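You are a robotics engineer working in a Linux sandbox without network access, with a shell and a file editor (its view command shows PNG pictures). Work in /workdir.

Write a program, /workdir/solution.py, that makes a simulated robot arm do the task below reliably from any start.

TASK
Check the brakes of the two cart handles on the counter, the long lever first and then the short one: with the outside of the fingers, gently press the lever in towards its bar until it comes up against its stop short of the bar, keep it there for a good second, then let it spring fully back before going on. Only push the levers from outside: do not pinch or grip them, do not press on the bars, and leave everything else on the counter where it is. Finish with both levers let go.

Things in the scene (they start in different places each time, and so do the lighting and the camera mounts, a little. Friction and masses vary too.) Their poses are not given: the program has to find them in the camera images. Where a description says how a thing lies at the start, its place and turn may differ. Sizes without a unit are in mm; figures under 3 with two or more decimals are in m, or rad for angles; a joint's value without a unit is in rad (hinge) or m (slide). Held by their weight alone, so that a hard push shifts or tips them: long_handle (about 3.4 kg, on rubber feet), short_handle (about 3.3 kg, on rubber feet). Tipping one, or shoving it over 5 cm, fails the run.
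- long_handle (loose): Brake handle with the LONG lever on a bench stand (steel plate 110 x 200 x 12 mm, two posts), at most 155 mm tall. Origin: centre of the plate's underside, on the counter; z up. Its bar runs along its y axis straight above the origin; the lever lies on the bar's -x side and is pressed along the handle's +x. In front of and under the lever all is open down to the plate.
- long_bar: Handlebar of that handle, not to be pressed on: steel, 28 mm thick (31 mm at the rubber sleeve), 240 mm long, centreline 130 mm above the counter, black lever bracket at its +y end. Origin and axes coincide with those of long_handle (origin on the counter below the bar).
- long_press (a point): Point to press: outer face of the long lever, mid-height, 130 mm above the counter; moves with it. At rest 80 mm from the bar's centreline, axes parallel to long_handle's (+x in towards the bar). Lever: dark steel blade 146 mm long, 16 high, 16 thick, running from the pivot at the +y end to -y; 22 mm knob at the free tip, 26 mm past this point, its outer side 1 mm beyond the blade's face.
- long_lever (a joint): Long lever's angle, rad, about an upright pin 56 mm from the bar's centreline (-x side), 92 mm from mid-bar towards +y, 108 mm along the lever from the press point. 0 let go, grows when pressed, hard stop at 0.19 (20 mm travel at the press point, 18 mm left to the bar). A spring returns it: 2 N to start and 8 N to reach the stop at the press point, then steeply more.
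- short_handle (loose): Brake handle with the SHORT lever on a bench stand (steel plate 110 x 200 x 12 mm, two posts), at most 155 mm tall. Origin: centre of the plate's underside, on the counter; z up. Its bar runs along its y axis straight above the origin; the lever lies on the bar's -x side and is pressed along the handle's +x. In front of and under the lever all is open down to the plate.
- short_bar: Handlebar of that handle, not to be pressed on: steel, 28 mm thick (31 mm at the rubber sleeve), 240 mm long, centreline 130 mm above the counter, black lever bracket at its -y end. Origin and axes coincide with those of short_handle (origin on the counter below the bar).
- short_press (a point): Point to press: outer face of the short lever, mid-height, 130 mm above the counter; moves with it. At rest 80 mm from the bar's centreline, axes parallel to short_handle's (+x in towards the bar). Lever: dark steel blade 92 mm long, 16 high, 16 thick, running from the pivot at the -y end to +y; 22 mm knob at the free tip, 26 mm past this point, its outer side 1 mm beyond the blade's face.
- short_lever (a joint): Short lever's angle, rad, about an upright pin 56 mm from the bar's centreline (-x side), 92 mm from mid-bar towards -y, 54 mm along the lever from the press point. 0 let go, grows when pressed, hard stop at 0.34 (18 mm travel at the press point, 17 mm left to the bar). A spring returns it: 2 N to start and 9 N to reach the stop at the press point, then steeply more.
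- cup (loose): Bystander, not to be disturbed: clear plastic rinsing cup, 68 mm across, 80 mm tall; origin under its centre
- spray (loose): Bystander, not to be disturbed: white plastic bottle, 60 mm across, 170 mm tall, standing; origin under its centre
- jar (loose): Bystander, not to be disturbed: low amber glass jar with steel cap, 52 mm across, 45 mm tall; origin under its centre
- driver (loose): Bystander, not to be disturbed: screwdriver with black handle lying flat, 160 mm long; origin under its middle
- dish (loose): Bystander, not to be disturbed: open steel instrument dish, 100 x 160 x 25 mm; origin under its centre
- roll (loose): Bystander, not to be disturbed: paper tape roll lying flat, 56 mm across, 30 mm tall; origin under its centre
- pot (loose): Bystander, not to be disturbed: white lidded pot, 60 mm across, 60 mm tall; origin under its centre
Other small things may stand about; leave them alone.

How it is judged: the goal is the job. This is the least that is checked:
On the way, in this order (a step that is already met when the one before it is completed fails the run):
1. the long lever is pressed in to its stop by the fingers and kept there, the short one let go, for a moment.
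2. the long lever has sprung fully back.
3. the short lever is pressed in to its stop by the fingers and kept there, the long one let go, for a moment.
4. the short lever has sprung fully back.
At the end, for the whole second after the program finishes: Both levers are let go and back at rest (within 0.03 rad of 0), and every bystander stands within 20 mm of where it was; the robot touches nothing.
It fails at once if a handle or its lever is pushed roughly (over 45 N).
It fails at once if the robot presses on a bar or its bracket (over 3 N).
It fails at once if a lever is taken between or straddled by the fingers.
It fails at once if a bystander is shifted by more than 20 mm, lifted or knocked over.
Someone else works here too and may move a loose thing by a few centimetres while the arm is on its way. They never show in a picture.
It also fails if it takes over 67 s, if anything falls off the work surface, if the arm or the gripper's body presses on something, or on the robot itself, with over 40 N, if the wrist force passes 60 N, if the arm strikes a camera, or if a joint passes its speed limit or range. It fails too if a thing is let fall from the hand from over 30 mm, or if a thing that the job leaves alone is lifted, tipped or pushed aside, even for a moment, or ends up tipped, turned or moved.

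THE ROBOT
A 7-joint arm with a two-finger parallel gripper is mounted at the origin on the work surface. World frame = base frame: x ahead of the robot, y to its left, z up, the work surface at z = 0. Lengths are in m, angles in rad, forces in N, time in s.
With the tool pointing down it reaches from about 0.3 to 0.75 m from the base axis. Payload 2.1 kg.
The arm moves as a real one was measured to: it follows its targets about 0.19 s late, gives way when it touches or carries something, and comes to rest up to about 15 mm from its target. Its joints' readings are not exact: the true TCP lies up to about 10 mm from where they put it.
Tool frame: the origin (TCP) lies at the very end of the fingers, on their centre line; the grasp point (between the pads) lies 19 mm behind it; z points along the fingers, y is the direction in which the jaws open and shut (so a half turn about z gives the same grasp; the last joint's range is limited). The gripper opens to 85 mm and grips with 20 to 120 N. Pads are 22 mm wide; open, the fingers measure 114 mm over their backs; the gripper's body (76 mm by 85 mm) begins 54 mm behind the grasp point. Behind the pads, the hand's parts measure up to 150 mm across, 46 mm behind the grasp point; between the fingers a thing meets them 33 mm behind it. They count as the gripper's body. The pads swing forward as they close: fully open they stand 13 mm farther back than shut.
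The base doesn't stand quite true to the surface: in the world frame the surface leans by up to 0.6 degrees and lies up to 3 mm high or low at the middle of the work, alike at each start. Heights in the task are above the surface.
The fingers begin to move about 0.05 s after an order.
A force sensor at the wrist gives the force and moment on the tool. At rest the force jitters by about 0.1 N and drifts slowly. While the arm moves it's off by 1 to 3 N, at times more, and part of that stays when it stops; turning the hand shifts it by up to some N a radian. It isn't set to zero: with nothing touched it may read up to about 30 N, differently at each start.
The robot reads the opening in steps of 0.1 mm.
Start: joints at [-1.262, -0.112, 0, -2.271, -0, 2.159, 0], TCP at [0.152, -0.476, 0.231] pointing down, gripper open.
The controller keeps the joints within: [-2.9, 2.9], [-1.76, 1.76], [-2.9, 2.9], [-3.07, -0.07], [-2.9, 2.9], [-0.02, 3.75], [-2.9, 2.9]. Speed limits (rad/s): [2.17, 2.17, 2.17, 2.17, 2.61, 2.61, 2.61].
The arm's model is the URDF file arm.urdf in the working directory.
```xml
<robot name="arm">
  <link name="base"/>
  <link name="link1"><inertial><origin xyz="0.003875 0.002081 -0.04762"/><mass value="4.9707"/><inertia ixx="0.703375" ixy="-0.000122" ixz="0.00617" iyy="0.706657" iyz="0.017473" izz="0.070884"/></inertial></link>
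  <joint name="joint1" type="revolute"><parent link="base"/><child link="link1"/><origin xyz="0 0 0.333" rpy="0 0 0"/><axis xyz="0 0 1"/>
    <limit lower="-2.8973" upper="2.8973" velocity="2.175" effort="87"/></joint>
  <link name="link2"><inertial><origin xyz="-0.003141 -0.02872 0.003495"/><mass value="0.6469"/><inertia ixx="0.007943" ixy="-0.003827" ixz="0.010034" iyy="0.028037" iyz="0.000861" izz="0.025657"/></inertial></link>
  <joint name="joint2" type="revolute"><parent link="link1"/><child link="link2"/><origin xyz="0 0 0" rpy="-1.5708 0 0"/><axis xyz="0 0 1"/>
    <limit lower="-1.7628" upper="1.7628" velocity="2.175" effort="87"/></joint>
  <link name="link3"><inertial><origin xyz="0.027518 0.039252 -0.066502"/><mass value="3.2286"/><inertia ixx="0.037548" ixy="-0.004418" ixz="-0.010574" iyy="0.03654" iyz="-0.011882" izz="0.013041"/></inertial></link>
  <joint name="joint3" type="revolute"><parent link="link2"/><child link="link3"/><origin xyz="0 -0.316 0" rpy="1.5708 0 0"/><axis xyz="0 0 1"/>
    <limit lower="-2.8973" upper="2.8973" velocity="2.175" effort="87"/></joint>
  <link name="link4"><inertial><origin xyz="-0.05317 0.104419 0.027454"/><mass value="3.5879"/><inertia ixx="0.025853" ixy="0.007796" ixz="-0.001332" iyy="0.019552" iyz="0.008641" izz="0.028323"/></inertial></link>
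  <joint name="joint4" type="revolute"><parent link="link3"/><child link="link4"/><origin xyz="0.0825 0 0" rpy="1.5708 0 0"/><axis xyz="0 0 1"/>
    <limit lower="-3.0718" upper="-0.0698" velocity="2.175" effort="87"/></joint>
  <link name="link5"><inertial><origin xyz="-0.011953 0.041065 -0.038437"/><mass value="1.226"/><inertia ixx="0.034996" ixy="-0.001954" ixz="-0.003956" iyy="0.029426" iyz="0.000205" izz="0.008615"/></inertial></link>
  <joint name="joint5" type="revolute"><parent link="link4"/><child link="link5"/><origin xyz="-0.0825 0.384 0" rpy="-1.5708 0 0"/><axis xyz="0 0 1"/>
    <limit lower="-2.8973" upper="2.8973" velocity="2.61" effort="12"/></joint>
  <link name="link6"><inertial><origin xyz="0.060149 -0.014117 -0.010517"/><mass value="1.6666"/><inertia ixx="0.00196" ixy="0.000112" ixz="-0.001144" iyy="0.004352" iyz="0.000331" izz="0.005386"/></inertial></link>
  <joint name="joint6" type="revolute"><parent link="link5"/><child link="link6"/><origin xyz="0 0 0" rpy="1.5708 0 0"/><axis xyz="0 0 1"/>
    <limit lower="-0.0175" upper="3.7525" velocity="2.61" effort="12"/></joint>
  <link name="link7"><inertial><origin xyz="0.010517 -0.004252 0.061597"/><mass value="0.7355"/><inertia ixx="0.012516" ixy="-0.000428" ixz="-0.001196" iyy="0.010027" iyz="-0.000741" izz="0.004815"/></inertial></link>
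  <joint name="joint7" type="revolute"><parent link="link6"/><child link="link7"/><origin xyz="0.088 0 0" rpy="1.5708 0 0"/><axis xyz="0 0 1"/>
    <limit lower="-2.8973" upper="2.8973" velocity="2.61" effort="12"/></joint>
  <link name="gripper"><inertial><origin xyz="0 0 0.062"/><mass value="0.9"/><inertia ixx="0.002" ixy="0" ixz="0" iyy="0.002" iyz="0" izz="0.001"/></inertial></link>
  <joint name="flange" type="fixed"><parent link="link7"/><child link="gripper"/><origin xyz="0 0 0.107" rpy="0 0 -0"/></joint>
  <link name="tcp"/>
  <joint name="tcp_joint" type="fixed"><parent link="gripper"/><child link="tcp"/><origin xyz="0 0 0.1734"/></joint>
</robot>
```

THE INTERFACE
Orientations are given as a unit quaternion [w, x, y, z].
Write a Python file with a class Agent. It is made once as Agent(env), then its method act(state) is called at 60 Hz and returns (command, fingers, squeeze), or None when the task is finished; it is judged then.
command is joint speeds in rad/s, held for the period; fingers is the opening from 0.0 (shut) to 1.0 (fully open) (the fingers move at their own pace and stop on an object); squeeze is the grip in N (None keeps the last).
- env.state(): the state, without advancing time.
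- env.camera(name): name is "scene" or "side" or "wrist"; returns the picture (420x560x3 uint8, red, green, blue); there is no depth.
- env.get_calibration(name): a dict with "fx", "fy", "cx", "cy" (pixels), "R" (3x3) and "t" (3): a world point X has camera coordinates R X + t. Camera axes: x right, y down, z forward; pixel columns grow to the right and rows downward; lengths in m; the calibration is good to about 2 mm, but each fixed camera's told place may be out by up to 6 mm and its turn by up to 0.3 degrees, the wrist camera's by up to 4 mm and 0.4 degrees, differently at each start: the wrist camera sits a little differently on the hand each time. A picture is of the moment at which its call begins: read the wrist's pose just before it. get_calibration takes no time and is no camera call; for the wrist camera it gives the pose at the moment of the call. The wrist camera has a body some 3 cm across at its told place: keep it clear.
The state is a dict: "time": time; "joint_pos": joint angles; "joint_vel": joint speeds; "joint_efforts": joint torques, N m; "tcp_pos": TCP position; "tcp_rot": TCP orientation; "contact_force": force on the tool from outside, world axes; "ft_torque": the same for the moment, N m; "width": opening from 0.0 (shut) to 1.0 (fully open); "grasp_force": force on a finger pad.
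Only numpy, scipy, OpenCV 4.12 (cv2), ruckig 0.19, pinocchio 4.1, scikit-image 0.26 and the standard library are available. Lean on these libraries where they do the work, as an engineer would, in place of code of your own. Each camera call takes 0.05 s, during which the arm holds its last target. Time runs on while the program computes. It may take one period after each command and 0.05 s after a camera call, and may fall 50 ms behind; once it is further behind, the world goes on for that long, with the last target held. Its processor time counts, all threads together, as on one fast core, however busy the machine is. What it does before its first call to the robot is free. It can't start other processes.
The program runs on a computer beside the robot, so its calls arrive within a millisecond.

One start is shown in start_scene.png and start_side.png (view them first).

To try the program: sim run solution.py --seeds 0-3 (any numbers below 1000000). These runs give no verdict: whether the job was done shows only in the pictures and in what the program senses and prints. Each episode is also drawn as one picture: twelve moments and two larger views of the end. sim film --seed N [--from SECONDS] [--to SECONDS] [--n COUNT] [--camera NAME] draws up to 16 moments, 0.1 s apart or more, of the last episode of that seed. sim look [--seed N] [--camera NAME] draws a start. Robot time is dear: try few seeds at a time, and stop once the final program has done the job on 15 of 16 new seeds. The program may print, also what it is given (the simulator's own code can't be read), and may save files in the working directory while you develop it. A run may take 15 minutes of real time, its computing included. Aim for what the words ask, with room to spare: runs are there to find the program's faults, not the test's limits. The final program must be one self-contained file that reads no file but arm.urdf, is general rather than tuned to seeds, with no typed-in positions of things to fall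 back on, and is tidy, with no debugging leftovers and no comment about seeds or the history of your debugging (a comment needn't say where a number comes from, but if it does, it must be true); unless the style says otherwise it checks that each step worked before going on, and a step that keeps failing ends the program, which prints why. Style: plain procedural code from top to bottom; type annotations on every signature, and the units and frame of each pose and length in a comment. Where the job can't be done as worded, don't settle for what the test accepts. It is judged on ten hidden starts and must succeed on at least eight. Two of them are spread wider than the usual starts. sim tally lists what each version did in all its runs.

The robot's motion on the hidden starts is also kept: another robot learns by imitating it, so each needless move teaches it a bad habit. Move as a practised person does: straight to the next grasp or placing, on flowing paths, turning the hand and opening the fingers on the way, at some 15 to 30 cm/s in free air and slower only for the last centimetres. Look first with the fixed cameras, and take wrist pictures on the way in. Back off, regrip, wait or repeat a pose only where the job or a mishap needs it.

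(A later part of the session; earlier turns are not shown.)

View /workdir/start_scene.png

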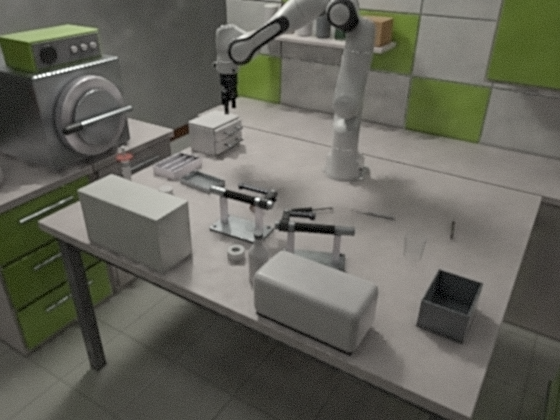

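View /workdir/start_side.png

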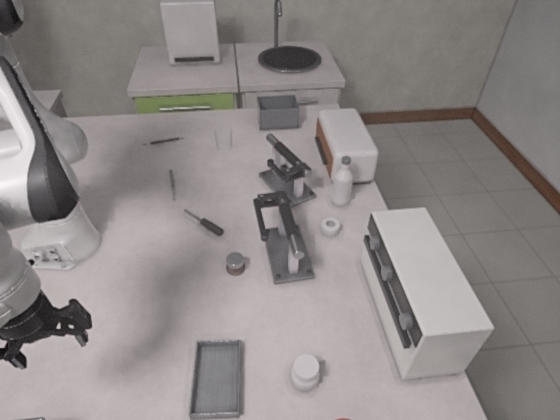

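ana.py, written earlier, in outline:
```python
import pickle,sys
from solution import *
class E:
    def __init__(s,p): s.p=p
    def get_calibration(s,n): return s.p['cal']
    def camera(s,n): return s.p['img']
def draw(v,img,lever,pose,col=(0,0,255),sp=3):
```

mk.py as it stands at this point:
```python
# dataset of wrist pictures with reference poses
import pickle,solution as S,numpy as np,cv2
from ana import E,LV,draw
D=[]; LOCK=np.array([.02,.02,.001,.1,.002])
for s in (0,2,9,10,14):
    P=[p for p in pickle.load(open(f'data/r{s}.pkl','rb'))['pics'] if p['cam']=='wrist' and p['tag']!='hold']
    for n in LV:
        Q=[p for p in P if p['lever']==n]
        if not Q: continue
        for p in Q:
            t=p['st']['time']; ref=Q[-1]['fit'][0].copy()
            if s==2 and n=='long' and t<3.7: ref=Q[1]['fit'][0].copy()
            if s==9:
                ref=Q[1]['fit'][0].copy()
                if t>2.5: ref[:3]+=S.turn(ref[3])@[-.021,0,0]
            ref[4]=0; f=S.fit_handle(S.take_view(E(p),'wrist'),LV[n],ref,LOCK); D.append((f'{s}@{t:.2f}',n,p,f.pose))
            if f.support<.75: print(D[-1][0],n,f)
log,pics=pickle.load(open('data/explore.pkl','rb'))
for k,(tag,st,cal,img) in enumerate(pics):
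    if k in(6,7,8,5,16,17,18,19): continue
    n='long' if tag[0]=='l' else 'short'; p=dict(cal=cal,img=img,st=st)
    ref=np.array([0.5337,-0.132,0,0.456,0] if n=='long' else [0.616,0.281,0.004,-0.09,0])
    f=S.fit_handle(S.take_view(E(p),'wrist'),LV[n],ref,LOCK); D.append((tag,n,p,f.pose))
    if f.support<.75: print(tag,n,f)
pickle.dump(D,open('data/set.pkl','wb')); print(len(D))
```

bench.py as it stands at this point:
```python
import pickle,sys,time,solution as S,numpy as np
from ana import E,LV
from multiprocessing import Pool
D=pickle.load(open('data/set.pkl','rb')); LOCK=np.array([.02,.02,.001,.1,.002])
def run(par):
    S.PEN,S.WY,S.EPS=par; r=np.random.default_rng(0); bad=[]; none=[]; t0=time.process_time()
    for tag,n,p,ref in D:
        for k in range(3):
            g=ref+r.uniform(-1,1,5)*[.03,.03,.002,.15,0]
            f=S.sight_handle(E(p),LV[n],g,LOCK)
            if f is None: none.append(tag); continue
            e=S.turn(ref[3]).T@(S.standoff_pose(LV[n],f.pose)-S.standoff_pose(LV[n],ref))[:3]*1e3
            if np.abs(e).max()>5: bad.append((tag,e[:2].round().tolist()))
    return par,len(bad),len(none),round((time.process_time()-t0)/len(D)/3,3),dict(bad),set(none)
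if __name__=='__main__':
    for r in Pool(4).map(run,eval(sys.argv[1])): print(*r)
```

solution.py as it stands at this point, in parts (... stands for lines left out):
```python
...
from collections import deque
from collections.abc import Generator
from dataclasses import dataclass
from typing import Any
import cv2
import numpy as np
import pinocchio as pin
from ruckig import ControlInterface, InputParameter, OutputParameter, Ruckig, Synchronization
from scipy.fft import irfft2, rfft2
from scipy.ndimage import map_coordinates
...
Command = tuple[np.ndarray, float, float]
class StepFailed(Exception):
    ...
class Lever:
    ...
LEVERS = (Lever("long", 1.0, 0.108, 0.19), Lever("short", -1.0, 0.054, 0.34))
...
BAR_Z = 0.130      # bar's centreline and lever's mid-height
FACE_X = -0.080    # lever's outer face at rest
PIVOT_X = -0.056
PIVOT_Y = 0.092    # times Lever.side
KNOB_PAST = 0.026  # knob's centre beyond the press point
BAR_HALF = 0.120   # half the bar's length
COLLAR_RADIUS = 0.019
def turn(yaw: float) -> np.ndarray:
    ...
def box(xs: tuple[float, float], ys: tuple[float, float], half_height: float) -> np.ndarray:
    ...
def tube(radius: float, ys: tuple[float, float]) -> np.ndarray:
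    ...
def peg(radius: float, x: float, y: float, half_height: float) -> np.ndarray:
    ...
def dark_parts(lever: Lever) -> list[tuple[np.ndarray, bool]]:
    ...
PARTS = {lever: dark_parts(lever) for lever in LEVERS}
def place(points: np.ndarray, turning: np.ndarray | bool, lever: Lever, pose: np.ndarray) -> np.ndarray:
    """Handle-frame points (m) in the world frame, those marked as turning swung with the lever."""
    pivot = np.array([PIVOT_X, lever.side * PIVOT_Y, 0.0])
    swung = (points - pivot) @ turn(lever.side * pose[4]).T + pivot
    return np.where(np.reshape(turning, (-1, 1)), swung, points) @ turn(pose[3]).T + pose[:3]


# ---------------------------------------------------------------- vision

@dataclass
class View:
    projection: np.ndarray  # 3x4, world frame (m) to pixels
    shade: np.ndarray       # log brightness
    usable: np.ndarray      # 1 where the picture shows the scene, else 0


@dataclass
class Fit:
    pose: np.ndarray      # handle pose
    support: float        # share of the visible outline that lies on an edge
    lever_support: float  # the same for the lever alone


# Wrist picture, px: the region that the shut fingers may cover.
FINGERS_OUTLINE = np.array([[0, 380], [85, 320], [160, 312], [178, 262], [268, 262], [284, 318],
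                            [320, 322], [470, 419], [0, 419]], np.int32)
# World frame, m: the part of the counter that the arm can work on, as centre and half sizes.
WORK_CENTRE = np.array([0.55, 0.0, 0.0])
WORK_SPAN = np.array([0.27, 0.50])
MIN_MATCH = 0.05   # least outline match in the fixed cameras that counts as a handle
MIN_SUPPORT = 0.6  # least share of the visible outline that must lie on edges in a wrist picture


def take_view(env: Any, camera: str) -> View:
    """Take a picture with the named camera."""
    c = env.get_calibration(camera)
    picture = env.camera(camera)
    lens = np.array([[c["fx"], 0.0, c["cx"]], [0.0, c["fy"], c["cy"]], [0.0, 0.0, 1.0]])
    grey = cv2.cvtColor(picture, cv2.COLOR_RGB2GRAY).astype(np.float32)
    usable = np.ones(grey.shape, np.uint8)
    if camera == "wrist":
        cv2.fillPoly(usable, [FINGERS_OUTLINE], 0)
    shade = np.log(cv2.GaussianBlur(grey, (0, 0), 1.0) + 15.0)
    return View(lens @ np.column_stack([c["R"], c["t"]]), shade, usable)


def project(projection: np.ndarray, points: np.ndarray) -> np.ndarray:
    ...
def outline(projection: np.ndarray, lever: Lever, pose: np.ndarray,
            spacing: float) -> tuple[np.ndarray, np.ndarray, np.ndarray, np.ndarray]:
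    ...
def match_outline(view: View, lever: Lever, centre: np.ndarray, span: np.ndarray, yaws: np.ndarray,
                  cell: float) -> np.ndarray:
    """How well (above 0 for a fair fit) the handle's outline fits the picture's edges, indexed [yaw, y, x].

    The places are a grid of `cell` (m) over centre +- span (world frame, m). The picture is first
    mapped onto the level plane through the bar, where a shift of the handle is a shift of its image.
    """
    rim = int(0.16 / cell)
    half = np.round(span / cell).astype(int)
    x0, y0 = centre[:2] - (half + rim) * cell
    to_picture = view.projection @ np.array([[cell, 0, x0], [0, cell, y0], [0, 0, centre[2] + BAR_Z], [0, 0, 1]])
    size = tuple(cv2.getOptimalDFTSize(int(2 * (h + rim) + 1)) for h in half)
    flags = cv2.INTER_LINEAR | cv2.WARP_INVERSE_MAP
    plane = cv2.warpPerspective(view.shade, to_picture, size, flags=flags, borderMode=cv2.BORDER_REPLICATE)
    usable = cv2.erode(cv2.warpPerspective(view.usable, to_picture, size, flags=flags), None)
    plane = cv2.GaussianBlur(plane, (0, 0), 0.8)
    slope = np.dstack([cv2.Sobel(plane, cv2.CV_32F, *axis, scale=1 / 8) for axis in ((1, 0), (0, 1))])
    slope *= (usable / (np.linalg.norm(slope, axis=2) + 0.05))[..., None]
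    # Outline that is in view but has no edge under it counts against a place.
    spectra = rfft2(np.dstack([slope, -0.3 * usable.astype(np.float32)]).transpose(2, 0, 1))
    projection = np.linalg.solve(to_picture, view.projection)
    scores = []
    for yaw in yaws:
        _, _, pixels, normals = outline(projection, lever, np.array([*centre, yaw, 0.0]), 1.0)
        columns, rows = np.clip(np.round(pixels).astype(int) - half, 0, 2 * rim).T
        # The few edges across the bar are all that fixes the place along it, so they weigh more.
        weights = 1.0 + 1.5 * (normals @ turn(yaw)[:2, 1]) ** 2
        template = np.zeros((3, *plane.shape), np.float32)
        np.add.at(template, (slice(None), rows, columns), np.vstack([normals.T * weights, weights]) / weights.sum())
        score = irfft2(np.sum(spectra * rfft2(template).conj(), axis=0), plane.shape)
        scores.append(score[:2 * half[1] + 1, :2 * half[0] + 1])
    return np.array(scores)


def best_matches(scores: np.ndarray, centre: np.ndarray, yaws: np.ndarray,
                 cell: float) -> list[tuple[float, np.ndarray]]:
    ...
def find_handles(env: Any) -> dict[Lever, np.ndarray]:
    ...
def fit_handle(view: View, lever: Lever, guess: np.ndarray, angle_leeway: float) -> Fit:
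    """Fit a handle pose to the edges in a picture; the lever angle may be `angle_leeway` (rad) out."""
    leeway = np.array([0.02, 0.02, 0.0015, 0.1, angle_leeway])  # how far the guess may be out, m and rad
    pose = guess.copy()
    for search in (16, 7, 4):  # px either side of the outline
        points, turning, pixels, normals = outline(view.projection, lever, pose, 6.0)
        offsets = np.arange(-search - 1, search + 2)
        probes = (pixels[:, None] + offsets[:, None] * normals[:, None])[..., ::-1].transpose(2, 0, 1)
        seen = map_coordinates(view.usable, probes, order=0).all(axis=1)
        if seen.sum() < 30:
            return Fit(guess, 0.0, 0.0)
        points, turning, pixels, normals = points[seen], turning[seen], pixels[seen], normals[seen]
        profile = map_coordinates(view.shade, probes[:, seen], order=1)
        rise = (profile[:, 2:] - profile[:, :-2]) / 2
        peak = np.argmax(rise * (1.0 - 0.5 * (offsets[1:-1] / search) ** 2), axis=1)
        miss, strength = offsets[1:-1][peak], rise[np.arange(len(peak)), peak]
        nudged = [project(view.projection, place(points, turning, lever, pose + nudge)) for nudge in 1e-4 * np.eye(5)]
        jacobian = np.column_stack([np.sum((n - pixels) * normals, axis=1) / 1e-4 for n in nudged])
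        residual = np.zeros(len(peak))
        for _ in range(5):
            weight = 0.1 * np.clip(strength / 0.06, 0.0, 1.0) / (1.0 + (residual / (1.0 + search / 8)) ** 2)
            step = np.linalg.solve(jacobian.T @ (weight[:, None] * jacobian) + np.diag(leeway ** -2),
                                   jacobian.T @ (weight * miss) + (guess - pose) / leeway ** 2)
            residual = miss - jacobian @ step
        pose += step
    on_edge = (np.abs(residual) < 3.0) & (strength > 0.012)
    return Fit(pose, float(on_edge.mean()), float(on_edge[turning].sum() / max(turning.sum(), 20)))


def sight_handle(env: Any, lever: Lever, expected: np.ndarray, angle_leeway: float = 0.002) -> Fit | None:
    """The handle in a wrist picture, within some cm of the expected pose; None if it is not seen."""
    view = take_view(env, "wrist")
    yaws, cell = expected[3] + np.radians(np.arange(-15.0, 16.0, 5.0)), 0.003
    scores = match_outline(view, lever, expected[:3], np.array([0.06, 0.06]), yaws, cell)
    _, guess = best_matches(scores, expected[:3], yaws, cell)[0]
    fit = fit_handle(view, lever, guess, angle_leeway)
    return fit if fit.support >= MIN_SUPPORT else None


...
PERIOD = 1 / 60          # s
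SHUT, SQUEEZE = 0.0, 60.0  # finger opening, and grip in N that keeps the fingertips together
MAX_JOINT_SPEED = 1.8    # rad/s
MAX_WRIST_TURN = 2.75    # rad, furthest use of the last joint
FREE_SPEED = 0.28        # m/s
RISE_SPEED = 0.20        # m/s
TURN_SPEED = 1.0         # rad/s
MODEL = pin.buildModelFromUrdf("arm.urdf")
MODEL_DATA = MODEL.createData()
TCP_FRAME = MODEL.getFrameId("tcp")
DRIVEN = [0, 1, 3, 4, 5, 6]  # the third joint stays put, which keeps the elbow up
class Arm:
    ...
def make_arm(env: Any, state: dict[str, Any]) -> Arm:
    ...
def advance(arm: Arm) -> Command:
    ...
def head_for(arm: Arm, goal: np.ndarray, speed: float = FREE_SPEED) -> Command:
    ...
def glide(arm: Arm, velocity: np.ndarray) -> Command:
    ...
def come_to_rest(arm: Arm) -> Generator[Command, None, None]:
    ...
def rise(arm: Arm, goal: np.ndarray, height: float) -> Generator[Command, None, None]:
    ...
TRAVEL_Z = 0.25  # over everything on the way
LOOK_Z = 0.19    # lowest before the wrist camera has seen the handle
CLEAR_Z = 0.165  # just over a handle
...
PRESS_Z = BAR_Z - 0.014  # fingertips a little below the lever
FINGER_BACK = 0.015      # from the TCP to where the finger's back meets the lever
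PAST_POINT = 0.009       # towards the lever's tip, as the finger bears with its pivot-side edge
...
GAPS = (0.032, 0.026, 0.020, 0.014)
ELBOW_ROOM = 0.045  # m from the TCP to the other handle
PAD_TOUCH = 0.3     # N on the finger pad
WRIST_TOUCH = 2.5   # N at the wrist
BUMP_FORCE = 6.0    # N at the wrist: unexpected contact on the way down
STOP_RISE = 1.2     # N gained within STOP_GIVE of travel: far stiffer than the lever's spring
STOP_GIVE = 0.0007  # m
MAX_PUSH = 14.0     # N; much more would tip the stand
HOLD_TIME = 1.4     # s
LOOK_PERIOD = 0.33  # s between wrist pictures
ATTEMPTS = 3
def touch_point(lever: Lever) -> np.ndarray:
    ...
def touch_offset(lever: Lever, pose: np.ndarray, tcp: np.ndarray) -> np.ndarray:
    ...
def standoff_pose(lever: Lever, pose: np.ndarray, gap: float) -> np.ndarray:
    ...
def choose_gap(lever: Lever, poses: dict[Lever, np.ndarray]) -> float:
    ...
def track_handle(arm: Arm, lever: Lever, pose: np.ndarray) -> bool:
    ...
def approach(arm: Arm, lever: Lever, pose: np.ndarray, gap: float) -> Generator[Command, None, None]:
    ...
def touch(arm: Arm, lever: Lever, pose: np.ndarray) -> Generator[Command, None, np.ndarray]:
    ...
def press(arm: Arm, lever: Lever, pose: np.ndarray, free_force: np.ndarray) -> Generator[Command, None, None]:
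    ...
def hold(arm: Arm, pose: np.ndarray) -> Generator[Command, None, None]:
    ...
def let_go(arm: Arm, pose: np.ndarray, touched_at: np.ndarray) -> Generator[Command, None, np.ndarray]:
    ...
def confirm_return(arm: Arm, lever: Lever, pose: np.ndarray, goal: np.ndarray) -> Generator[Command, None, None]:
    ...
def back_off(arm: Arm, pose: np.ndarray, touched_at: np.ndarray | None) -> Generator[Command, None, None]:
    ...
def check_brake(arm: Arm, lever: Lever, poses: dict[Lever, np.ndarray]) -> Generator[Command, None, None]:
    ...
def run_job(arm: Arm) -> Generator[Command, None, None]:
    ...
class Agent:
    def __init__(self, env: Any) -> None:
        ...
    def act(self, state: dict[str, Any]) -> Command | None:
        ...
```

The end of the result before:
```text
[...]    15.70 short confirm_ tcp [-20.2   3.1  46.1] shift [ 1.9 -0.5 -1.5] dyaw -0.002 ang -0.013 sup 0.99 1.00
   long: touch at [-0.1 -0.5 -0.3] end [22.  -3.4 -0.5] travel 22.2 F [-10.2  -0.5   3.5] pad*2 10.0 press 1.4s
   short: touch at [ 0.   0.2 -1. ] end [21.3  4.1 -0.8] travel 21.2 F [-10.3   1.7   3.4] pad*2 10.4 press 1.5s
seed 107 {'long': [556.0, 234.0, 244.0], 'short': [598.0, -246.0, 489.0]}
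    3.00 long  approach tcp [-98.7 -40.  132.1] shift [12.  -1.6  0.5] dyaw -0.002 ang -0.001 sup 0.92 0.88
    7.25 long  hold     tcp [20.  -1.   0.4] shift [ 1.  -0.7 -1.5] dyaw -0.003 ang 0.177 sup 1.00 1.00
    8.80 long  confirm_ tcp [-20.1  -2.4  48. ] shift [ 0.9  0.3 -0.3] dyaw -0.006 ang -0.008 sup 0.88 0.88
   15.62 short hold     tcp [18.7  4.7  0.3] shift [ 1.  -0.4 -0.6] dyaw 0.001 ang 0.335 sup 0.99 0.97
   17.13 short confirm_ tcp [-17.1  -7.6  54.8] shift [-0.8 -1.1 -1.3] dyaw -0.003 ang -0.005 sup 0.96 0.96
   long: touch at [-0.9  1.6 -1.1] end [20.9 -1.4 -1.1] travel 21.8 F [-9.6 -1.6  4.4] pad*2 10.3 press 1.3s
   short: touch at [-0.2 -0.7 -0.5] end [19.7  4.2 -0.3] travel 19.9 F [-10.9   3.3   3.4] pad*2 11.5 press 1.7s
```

```bash
cd /workdir; python ana.py 105 102 -v | head -40; python - <<'E'
import pickle,cv2
from ana import *
P=[p for p in pickle.load(open('data/r105.pkl','rb'))['pics'] if p['cam']=='wrist'][1:7]
T=[]
for p in P:
    im=cv2.convertScaleAbs(p['img'][...,::-1],alpha=1.5)
    if 'fit' in p: draw(take_view(E(p),'wrist'),im,LV['long'],p['fit'][0],sp=6)
    T.append(im)
cv2.imwrite('m.png',np.vstack([np.hstack(T[:3]),np.hstack(T[3:])]))
E
```

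View /workdir/m.png

```text
seed 105 {'long': [532.0, 168.0, 0.0], 'short': [682.0, -144.0, 0.0]}
   [('approach', 0.0), ('touch', 3.48), ('press', 4.76), ('hold', 6.14), ('let_go', 7.56), ('confirm_return', 9.16), ('approach', 9.16), ('touch', 11.26), ('press', 12.16), ('hold', 13.81), ('let_go', 15.21), ('confirm_return', 16.77)]
    2.89 long  approach tcp [-91.6 -52.7 130.6] shift [16.9  2.8  1.3] dyaw 0.019 ang -0.001 sup 0.92 0.87
    3.23 long  approach tcp [-67.1 -10.4  90.7] shift [-1.2  1.   2. ] dyaw -0.003 ang -0.001 sup 0.89 0.85
    3.64 long  touch    tcp [ 14.5 -45.5  19.2] shift [-59.9  40.9   1.8] dyaw -0.004 ang -0.000 sup 0.58 0.32
    3.98 long  touch    tcp [-54.7 -17.8   1.8] shift [22.4 16.8 -4.5] dyaw 0.001 ang -0.000 sup 0.98 0.98
    4.31 long  touch    tcp [-34.   19.9   3.2] shift [  0.6 -29.4   0.6] dyaw 0.029 ang -0.001 sup 0.65 0.57
    4.64 long  touch    tcp [-10.7  -8.8  -4.5] shift [-2.7 30.9  4.2] dyaw -0.030 ang -0.003 sup 0.72 0.54
    7.56 long  hold     tcp [ 20.2 -17.5  -4.5] shift [ 0.3 -0.9 -1.3] dyaw -0.000 ang 0.182 sup 1.00 0.99
    9.16 long  confirm_ tcp [-25.2 -19.8  47.6] shift [ 1.6 -1.3 -1.4] dyaw 0.001 ang -0.016 sup 0.95 0.92
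   10.62 short approach tcp [-76.4  71.1 131.4] shift [12.  -3.7 -0.5] dyaw 0.043 ang 0.000 sup 0.85 0.63
   10.96 short approach tcp [-62.4  16.6  99. ] shift [-2.9  4.5  1.5] dyaw 0.005 ang -0.000 sup 0.92 0.84
   11.43 short touch    tcp [-43.4   4.1  16.8] shift [-0.7  3.3  0.8] dyaw 0.008 ang -0.001 sup 0.65 0.42
   11.76 short touch    tcp [-30.5  -0.3  -3.8] shift [0.6 0.2 0.1] dyaw 0.005 ang -0.000 sup 0.81 0.70
   12.09 short touch    tcp [-6.5 -4.1 -1.4] shift [-1.1 -0.1  1. ] dyaw -0.006 ang -0.001 sup 0.90 0.78
   15.21 short hold     tcp [15.2  1.3  0.3] shift [ 0.7 -1.  -1.2] dyaw -0.003 ang 0.336 sup 0.95 0.78
   16.77 short confirm_ tcp [-21.   -0.6  49.6] shift [ 0.7 -1.8 -0.8] dyaw -0.004 ang -0.009 sup 0.99 0.98
   long: touch at [ -5.  -10.5  -5.5] end [ 20.5 -18.4  -5.8] travel 25.5 F [-9.3 -0.1  2.3] pad*2 9.3 press 1.4s
   short: touch at [-3.  -3.7 -1.6] end [15.7  0.6 -0.9] travel 18.7 F [-11.7   1.8   4.3] pad*2 11.4 press 1.6s
seed 102 {'long': [586.0, 294.0, -244.0], 'short': [544.0, -270.0, 0.0]}
   [('approach', 0.0), ('touch', 4.02), ('press', 4.6), ('hold', 5.98), ('let_go', 7.38), ('confirm_return', 8.92), ('approach', 8.92), ('touch', 12.03), ('press', 13.02), ('hold', 14.57), ('let_go', 15.98), ('confirm_return', 17.53)]
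    3.45 long  approach tcp [-75.6 -65.4 131.5] shift [13.5 10.1  0.3] dyaw 0.042 ang -0.001 sup 0.99 0.98
    3.78 long  approach tcp [-61.3 -18.8  86.2] shift [-1.1  0.3  0.4] dyaw 0.002 ang -0.001 sup 0.73 0.57
    4.18 long  touch    tcp [-17.8 -14.6  17.3] shift [-28.3   4.9   1. ] dyaw -0.002 ang -0.002 sup 0.75 0.60
    4.52 long  touch    tcp [-3.5 -7.6 -4.1] shift [-0.7  0.4  0.2] dyaw 0.005 ang -0.001 sup 0.84 0.73
    7.38 long  hold     tcp [21.9 -3.9 -0.9] shift [ 1.4 -2.5 -2.1] dyaw -0.002 ang 0.181 sup 0.99 1.00
    8.92 long  confirm_ tcp [-19.3   5.1  49.2] shift [ 2.  -1.1 -0.8] dyaw -0.004 ang -0.008 sup 0.90 0.89
   11.40 short approach tcp [-32.5  81.3 133.3] shift [-0.4 -6.  -0.8] dyaw 0.066 ang -0.000 sup 0.93 1.00
   11.73 short approach tcp [-35.4  27.4  98.5] shift [-0.8  1.1 -1.1] dyaw 0.004 ang -0.000 sup 0.98 1.00
   12.20 short touch    tcp [-30.6   7.4  19.5] shift [-0.   3.   0.1] dyaw 0.005 ang -0.001 sup 0.97 0.96
   12.53 short touch    tcp [-25.8   2.8  -3.8] shift [-0.3  1.   0.4] dyaw 0.005 ang -0.000 sup 0.89 0.82
   12.87 short touch    tcp [-5.6 -2.3  0.3] shift [ 0.  -1.2 -0.2] dyaw -0.006 ang -0.000 sup 0.93 0.88
   15.98 short hold     tcp [20.   2.7  0.9] shift [ 0.9 -0.3 -1.1] dyaw 0.002 ang 0.332 sup 0.98 0.94
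   17.53 short confirm_ tcp [-16.7  -3.5  53.8] shift [ 0.2 -1.3 -1.1] dyaw -0.000 ang -0.008 sup 0.97 0.95
   long: touch at [ 1.1 -4.5 -3. ] end [23.2 -6.3 -3. ] travel 22.1 F [-9.8 -3.9  3.6] pad*2 10.3 press 1.4s
   short: touch at [ 1.4 -2.5 -0.4] end [21.   2.3 -0.2] travel 19.6 F [-10.5   2.6   4.1] pad*2 11.1 press 1.6s
```

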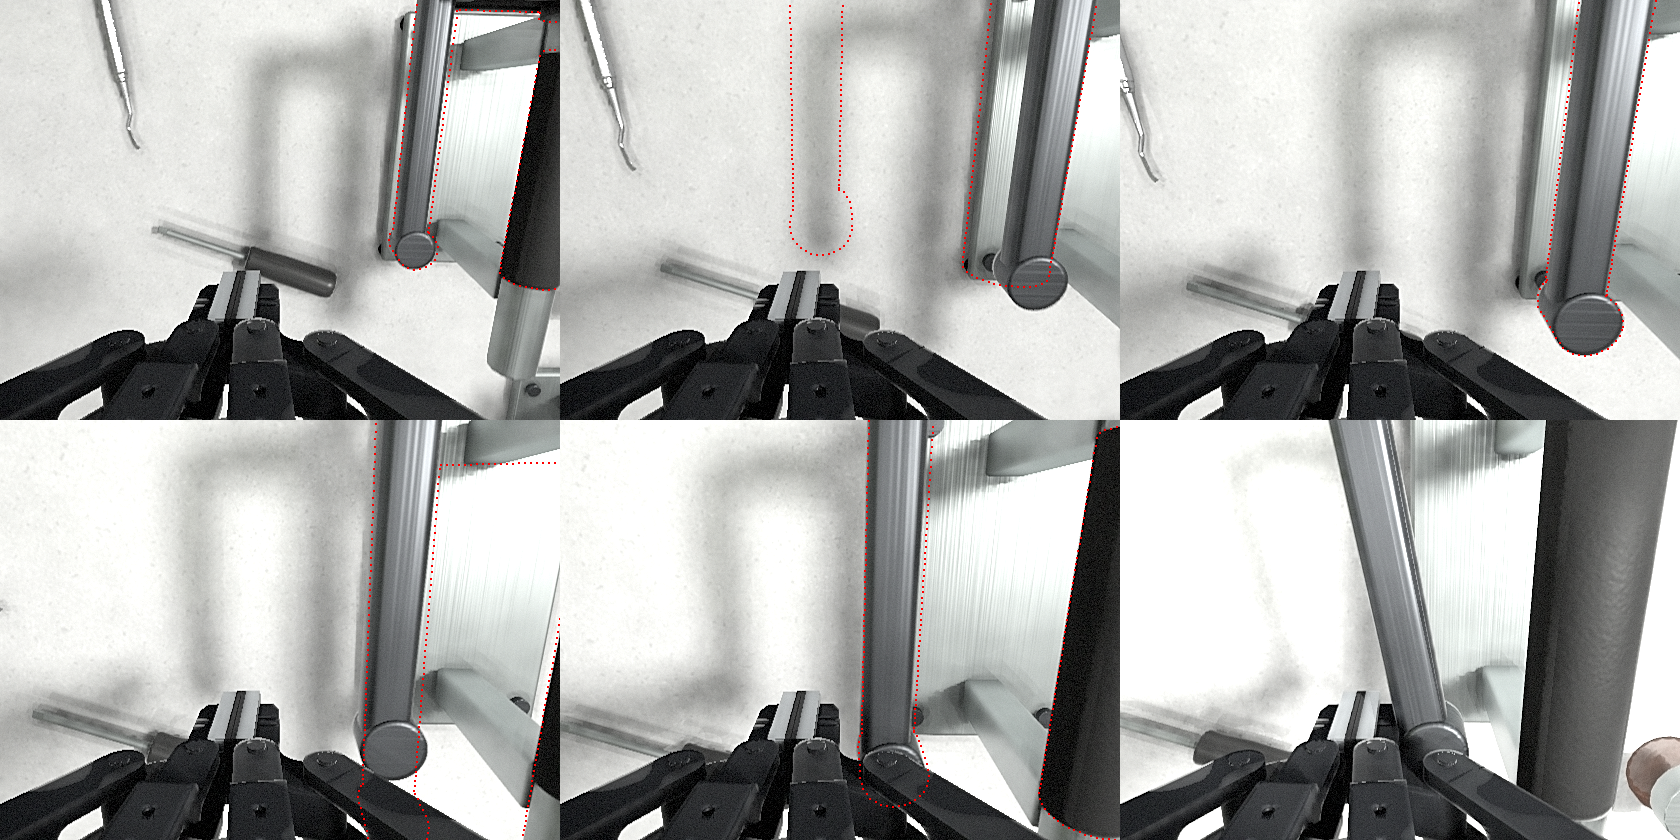

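```bash
cd /workdir; export OMP_NUM_THREADS=1 OPENBLAS_NUM_THREADS=1; cp solution.py v1.py; cat > mk.py <<'E'
import pickle,glob,v1 as S,numpy as np,cv2
from ana import E
LV={l.name:l for l in S.LEVERS}
D=[]
for fn in sorted(glob.glob('data/r*.pkl')):
    s=fn[6:-4]
    P=[p for p in pickle.load(open(fn,'rb'))['pics'] if p['cam']=='wrist' and p['tag']!='hold']
    for n in LV:
        Q=[p for p in P if p['lever']==n]
        for p in Q:
            v=S.take_view(E(p),'wrist'); c=[]
            for r in (Q[-1],Q[1]):
                ref=r['fit'][0].copy(); ref[4]=0; c.append(S.fit_handle(v,LV[n],ref,.002))
            same=np.linalg.norm(Q[-1]['fit'][0][:2]-Q[1]['fit'][0][:2])<.012
            f=c[0] if same else max(c,key=lambda f:f.support)
            D.append((f"{s}@{p['st']['time']:.2f}",n,p,f.pose))
            if f.support<.68: print(D[-1][0],n,round(f.support,2))
pickle.dump(D,open('data/set.pkl','wb')); print(len(D))
E
python mk.py
python - <<'E'
s=open('solution.py').read()
def R(a,b):
    global s
    assert s.count(a)==1,a
    s=s.replace(a,b)
R("    usable: np.ndarray      # 1 where","    crisp: np.ndarray       # 1 near a sharp edge, less on soft ones such as a shadow's\n    usable: np.ndarray      # 1 where")
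R('''    return View(lens @ np.column_stack([c["R"], c["t"]]), shade, usable)''','''    steepness = cv2.dilate(np.linalg.norm(gradient(shade), axis=2), np.ones((15, 15), np.uint8))
    return View(lens @ np.column_stack([c["R"], c["t"]]), shade, np.minimum(steepness / CR, 1.0), usable)''')
R('''def take_view(''','''def gradient(image: np.ndarray) -> np.ndarray:
    """Change per pixel to the right and downward, indexed [row, column, axis]."""
    return np.dstack([cv2.Sobel(image, cv2.CV_32F, *axis, scale=1 / 8) for axis in ((1, 0), (0, 1))])


def take_view(''')
R('''    plane = cv2.GaussianBlur(plane, (0, 0), 0.8)
    slope = np.dstack([cv2.Sobel(plane, cv2.CV_32F, *axis, scale=1 / 8) for axis in ((1, 0), (0, 1))])
    slope *= (usable /''','''    crisp = cv2.warpPerspective(view.crisp, to_picture, size, flags=flags)
    slope = gradient(cv2.GaussianBlur(plane, (0, 0), 0.8))
    slope *= (usable * crisp /''')
R("    lever_support: float  # the same for the lever alone\n","    lever_support: float  # the same for the lever alone\n    evidence: float       # outline points on an edge, less a toll for every visible point\n")
R("Fit(guess, 0.0, 0.0)","Fit(guess, 0.0, 0.0, -np.inf)")
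R("(strength > 0.012)","(strength > ST)")
R("    return Fit(pose, float(on_edge.mean()), float(on_edge[turning].sum() / max(turning.sum(), 20)))","    return Fit(pose, on_edge.mean(), on_edge[turning].sum() / max(turning.sum(), 20), np.sum(on_edge - TOLL))")
R('''    _, guess = best_matches(scores, expected[:3], yaws, cell)[0]
    fit = fit_handle(view, lever, guess, angle_leeway)
''','''    # With little of the handle in view the best match can mislead, so the rivals are fitted as well.
    peaks = best_matches(scores, expected[:3], yaws, cell)[:NP]
    guesses = [expected] + [pose for match, pose in peaks if match > peaks[0][0] - MG]
    fit = max((fit_handle(view, lever, guess, angle_leeway) for guess in guesses), key=lambda f: f.evidence)
''')
R("MIN_MATCH = 0.05","CR,ST,TOLL,NP,MG=0.05,0.012,0.6,2,0.1\nMIN_MATCH = 0.05")
open('solution.py','w').write(s)
E
cat > bench.py <<'E'
import pickle,sys,time,solution,v1,numpy as np
from ana import E
from multiprocessing import Pool
D=pickle.load(open('data/set.pkl','rb'))
def run(par):
    S=v1 if par is None else solution; LV={l.name:l for l in S.LEVERS}
    if par: S.CR,S.ST,S.TOLL,S.NP,S.MG=par
    r=np.random.default_rng(0); bad=[]; none=[]; t0=time.process_time()
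    for tag,n,p,ref in D:
        for k in range(3):
            g=ref+r.uniform(-1,1,5)*([.03,.03,.003,.12,0] if k else [.003,.003,.002,.02,0])
            f=S.sight_handle(E(p),LV[n],g)
            if f is None: none.append(tag); continue
            e=S.turn(ref[3]).T@(S.standoff_pose(LV[n],f.pose,0)-S.standoff_pose(LV[n],ref,0))[:3]*1e3
            if np.abs(e).max()>6: bad.append((tag+'/%d'%min(k,1),e.round().tolist()))
    return par,len(bad),len(none),round((time.process_time()-t0)/len(D)/3,3),dict(bad),set(none)
if __name__=='__main__':
    for r in Pool(4).map(run,eval(sys.argv[1])): print(*r)
E
python bench.py "[None,(.05,.012,.6,1,.1),(.05,.012,.6,3,.1),(.05,.02,.55,2,.1),(.001,.012,.6,2,.1),(.08,.012,.6,2,.1),(.05,.012,.5,2,.1),(.05,.012,.7,2,.1)]"
```

```text
148
None 8 0 0.054 {'100@4.78/1': [-0.0, 12.0, 0.0], '103@2.62/0': [-0.0, -9.0, 0.0], '103@2.62/1': [-0.0, -9.0, 1.0], '104@4.39/1': [0.0, 12.0, -0.0], '105@4.31/0': [0.0, -29.0, -0.0], '105@4.31/1': [0.0, -29.0, -0.0]} set()
(0.05, 0.012, 0.6, 1, 0.1) 7 0 0.064 {'10@3.54/1': [1.0, 23.0, -1.0], '100@4.78/1': [-0.0, 14.0, 0.0], '103@2.62/1': [-0.0, -9.0, 1.0], '105@4.31/1': [1.0, 22.0, -1.0], '2@4.58/1': [0.0, -27.0, -1.0]} set()
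(0.05, 0.012, 0.6, 3, 0.1) 20 0 0.091 {'10@3.54/1': [1.0, 23.0, -1.0], '100@4.44/0': [-0.0, -27.0, -0.0], '100@4.44/1': [-1.0, -27.0, 1.0], '100@4.78/1': [-0.0, 14.0, 0.0], '101@2.97/0': [-0.0, -21.0, 0.0], '101@2.97/1': [-0.0, -21.0, 0.0], '101@3.30/1': [-0.0, 30.0, 0.0], '102@3.78/0': [67.0, -12.0, -1.0], '102@3.78/1': [68.0, -12.0, -3.0], '103@2.62/1': [-0.0, -9.0, 1.0], '105@4.31/1': [1.0, 22.0, -1.0], '107@4.10/1': [0.0, -25.0, -0.0], '2@4.25/1': [-2.0, 25.0, 3.0], '2@4.58/0': [66.0, -15.0, -1.0], '2@4.58/1': [0.0, -29.0, -1.0], '9@2.63/0': [0.0, 17.0, -0.0], '9@2.63/1': [0.0, 17.0, -1.0]} set()
(0.05, 0.02, 0.55, 2, 0.1) 8 0 0.086 {'100@4.44/1': [-1.0, -27.0, 1.0], '100@4.78/1': [-0.0, 14.0, 0.0], '103@2.62/1': [-0.0, -9.0, 1.0], '105@4.31/1': [1.0, -27.0, -1.0], '2@4.25/1': [-2.0, 25.0, 3.0], '2@4.58/1': [0.0, -29.0, -1.0], '9@2.63/1': [0.0, 17.0, -1.0]} set()
(0.001, 0.012, 0.6, 2, 0.1) 19 0 0.084 {'10@3.54/1': [1.0, 23.0, -1.0], '100@4.44/0': [-0.0, -27.0, -0.0], '100@4.44/1': [-1.0, -30.0, 0.0], '100@4.78/1': [0.0, 27.0, 0.0], '101@2.97/0': [-0.0, -21.0, 0.0], '101@3.30/1': [-0.0, 30.0, 0.0], '102@3.78/0': [67.0, -12.0, -1.0], '102@3.78/1': [68.0, -12.0, -3.0], '103@2.62/1': [-0.0, -9.0, 1.0], '104@4.39/1': [0.0, 12.0, -0.0], '105@4.31/1': [1.0, 22.0, -1.0], '2@4.25/1': [-2.0, 25.0, 3.0], '2@4.58/0': [0.0, -27.0, -0.0], '2@4.58/1': [0.0, -29.0, -1.0], '9@2.63/0': [0.0, 17.0, -0.0]} set()
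(0.08, 0.012, 0.6, 2, 0.1) 18 0 0.08 {'10@3.54/1': [1.0, 23.0, -1.0], '100@4.44/0': [-0.0, -27.0, -0.0], '100@4.44/1': [-1.0, -27.0, 1.0], '100@4.78/1': [-0.0, 14.0, 0.0], '101@3.30/1': [-0.0, 30.0, 0.0], '102@3.78/0': [67.0, -12.0, -1.0], '102@3.78/1': [68.0, -12.0, -3.0], '103@2.62/1': [-0.0, -9.0, 1.0], '105@4.31/1': [1.0, 22.0, -1.0], '106@3.30/1': [1.0, 17.0, -1.0], '2@4.25/1': [-2.0, 25.0, 3.0], '2@4.58/0': [66.0, -15.0, -1.0], '2@4.58/1': [0.0, -29.0, -1.0], '9@2.63/0': [0.0, 17.0, -0.0], '9@2.63/1': [0.0, 17.0, -1.0]} set()
(0.05, 0.012, 0.5, 2, 0.1) 12 0 0.078 {'10@3.54/1': [1.0, 23.0, -1.0], '100@4.44/1': [-1.0, -27.0, 1.0], '100@4.78/1': [-0.0, 14.0, 0.0], '101@3.30/1': [-0.0, 30.0, 0.0], '103@2.62/1': [-0.0, -9.0, 1.0], '105@4.31/1': [1.0, -27.0, -1.0], '107@4.10/1': [0.0, -25.0, -0.0], '2@4.25/1': [-2.0, 25.0, 3.0], '2@4.58/0': [0.0, -27.0, -0.0], '2@4.58/1': [0.0, -29.0, -1.0], '9@2.63/1': [0.0, 17.0, -1.0]} set()
(0.05, 0.012, 0.7, 2, 0.1) 24 0 0.08 {'10@3.54/1': [1.0, 23.0, -1.0], '100@4.44/0': [-0.0, -27.0, -0.0], '100@4.44/1': [-1.0, -27.0, 1.0], '100@4.78/1': [-0.0, 14.0, 0.0], '101@2.97/0': [1.0, 24.0, -1.0], '101@3.30/1': [-0.0, 30.0, 0.0], '101@10.50/1': [64.0, 39.0, 2.0], '102@3.78/0': [67.0, -12.0, -1.0], '102@3.78/1': [68.0, -12.0, -3.0], '102@12.53/1': [66.0, 37.0, -0.0], '103@2.62/1': [-0.0, -9.0, 1.0], '105@4.31/1': [1.0, 22.0, -1.0], '105@9.16/0': [66.0, -12.0, -1.0], '105@9.16/1': [66.0, -12.0, 1.0], '107@4.10/1': [0.0, -25.0, -0.0], '2@4.25/1': [-2.0, 25.0, 3.0], '2@4.58/0': [0.0, -27.0, -0.0], '2@4.58/1': [0.0, -29.0, -1.0], '2@12.30/1': [1.0, -7.0, -2.0], '9@2.63/0': [0.0, 17.0, -0.0], '9@2.63/1': [0.0, 17.0, -1.0]} set()
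```

```bash
cd /workdir; python - <<'E'
import pickle,cv2
from ana import *
D={d[0]:d for d in pickle.load(open('data/set.pkl','rb'))}
T=[]
for k in ('102@3.78','2@4.58','100@4.44','101@2.97','105@11.43','102@12.53'):
    t,n,p,ref=D[k]
    im=(255*(p['img'][...,::-1]/200.).clip(0,1)**.6).astype(np.uint8)[:,260:]; im=cv2.resize(im,None,fx=2,fy=2,interpolation=cv2.INTER_CUBIC)
    for q in outline(take_view(E(p),'wrist').projection,LV[n],ref,6)[2]: cv2.circle(im,(int((q[0]-260)*2+1),int(q[1]*2+1)),1,(0,0,255),-1)
    T.append(im)
cv2.imwrite('m.png',np.vstack([np.hstack(T[:3]),np.hstack(T[3:])]))
E
```

View /workdir/m.png

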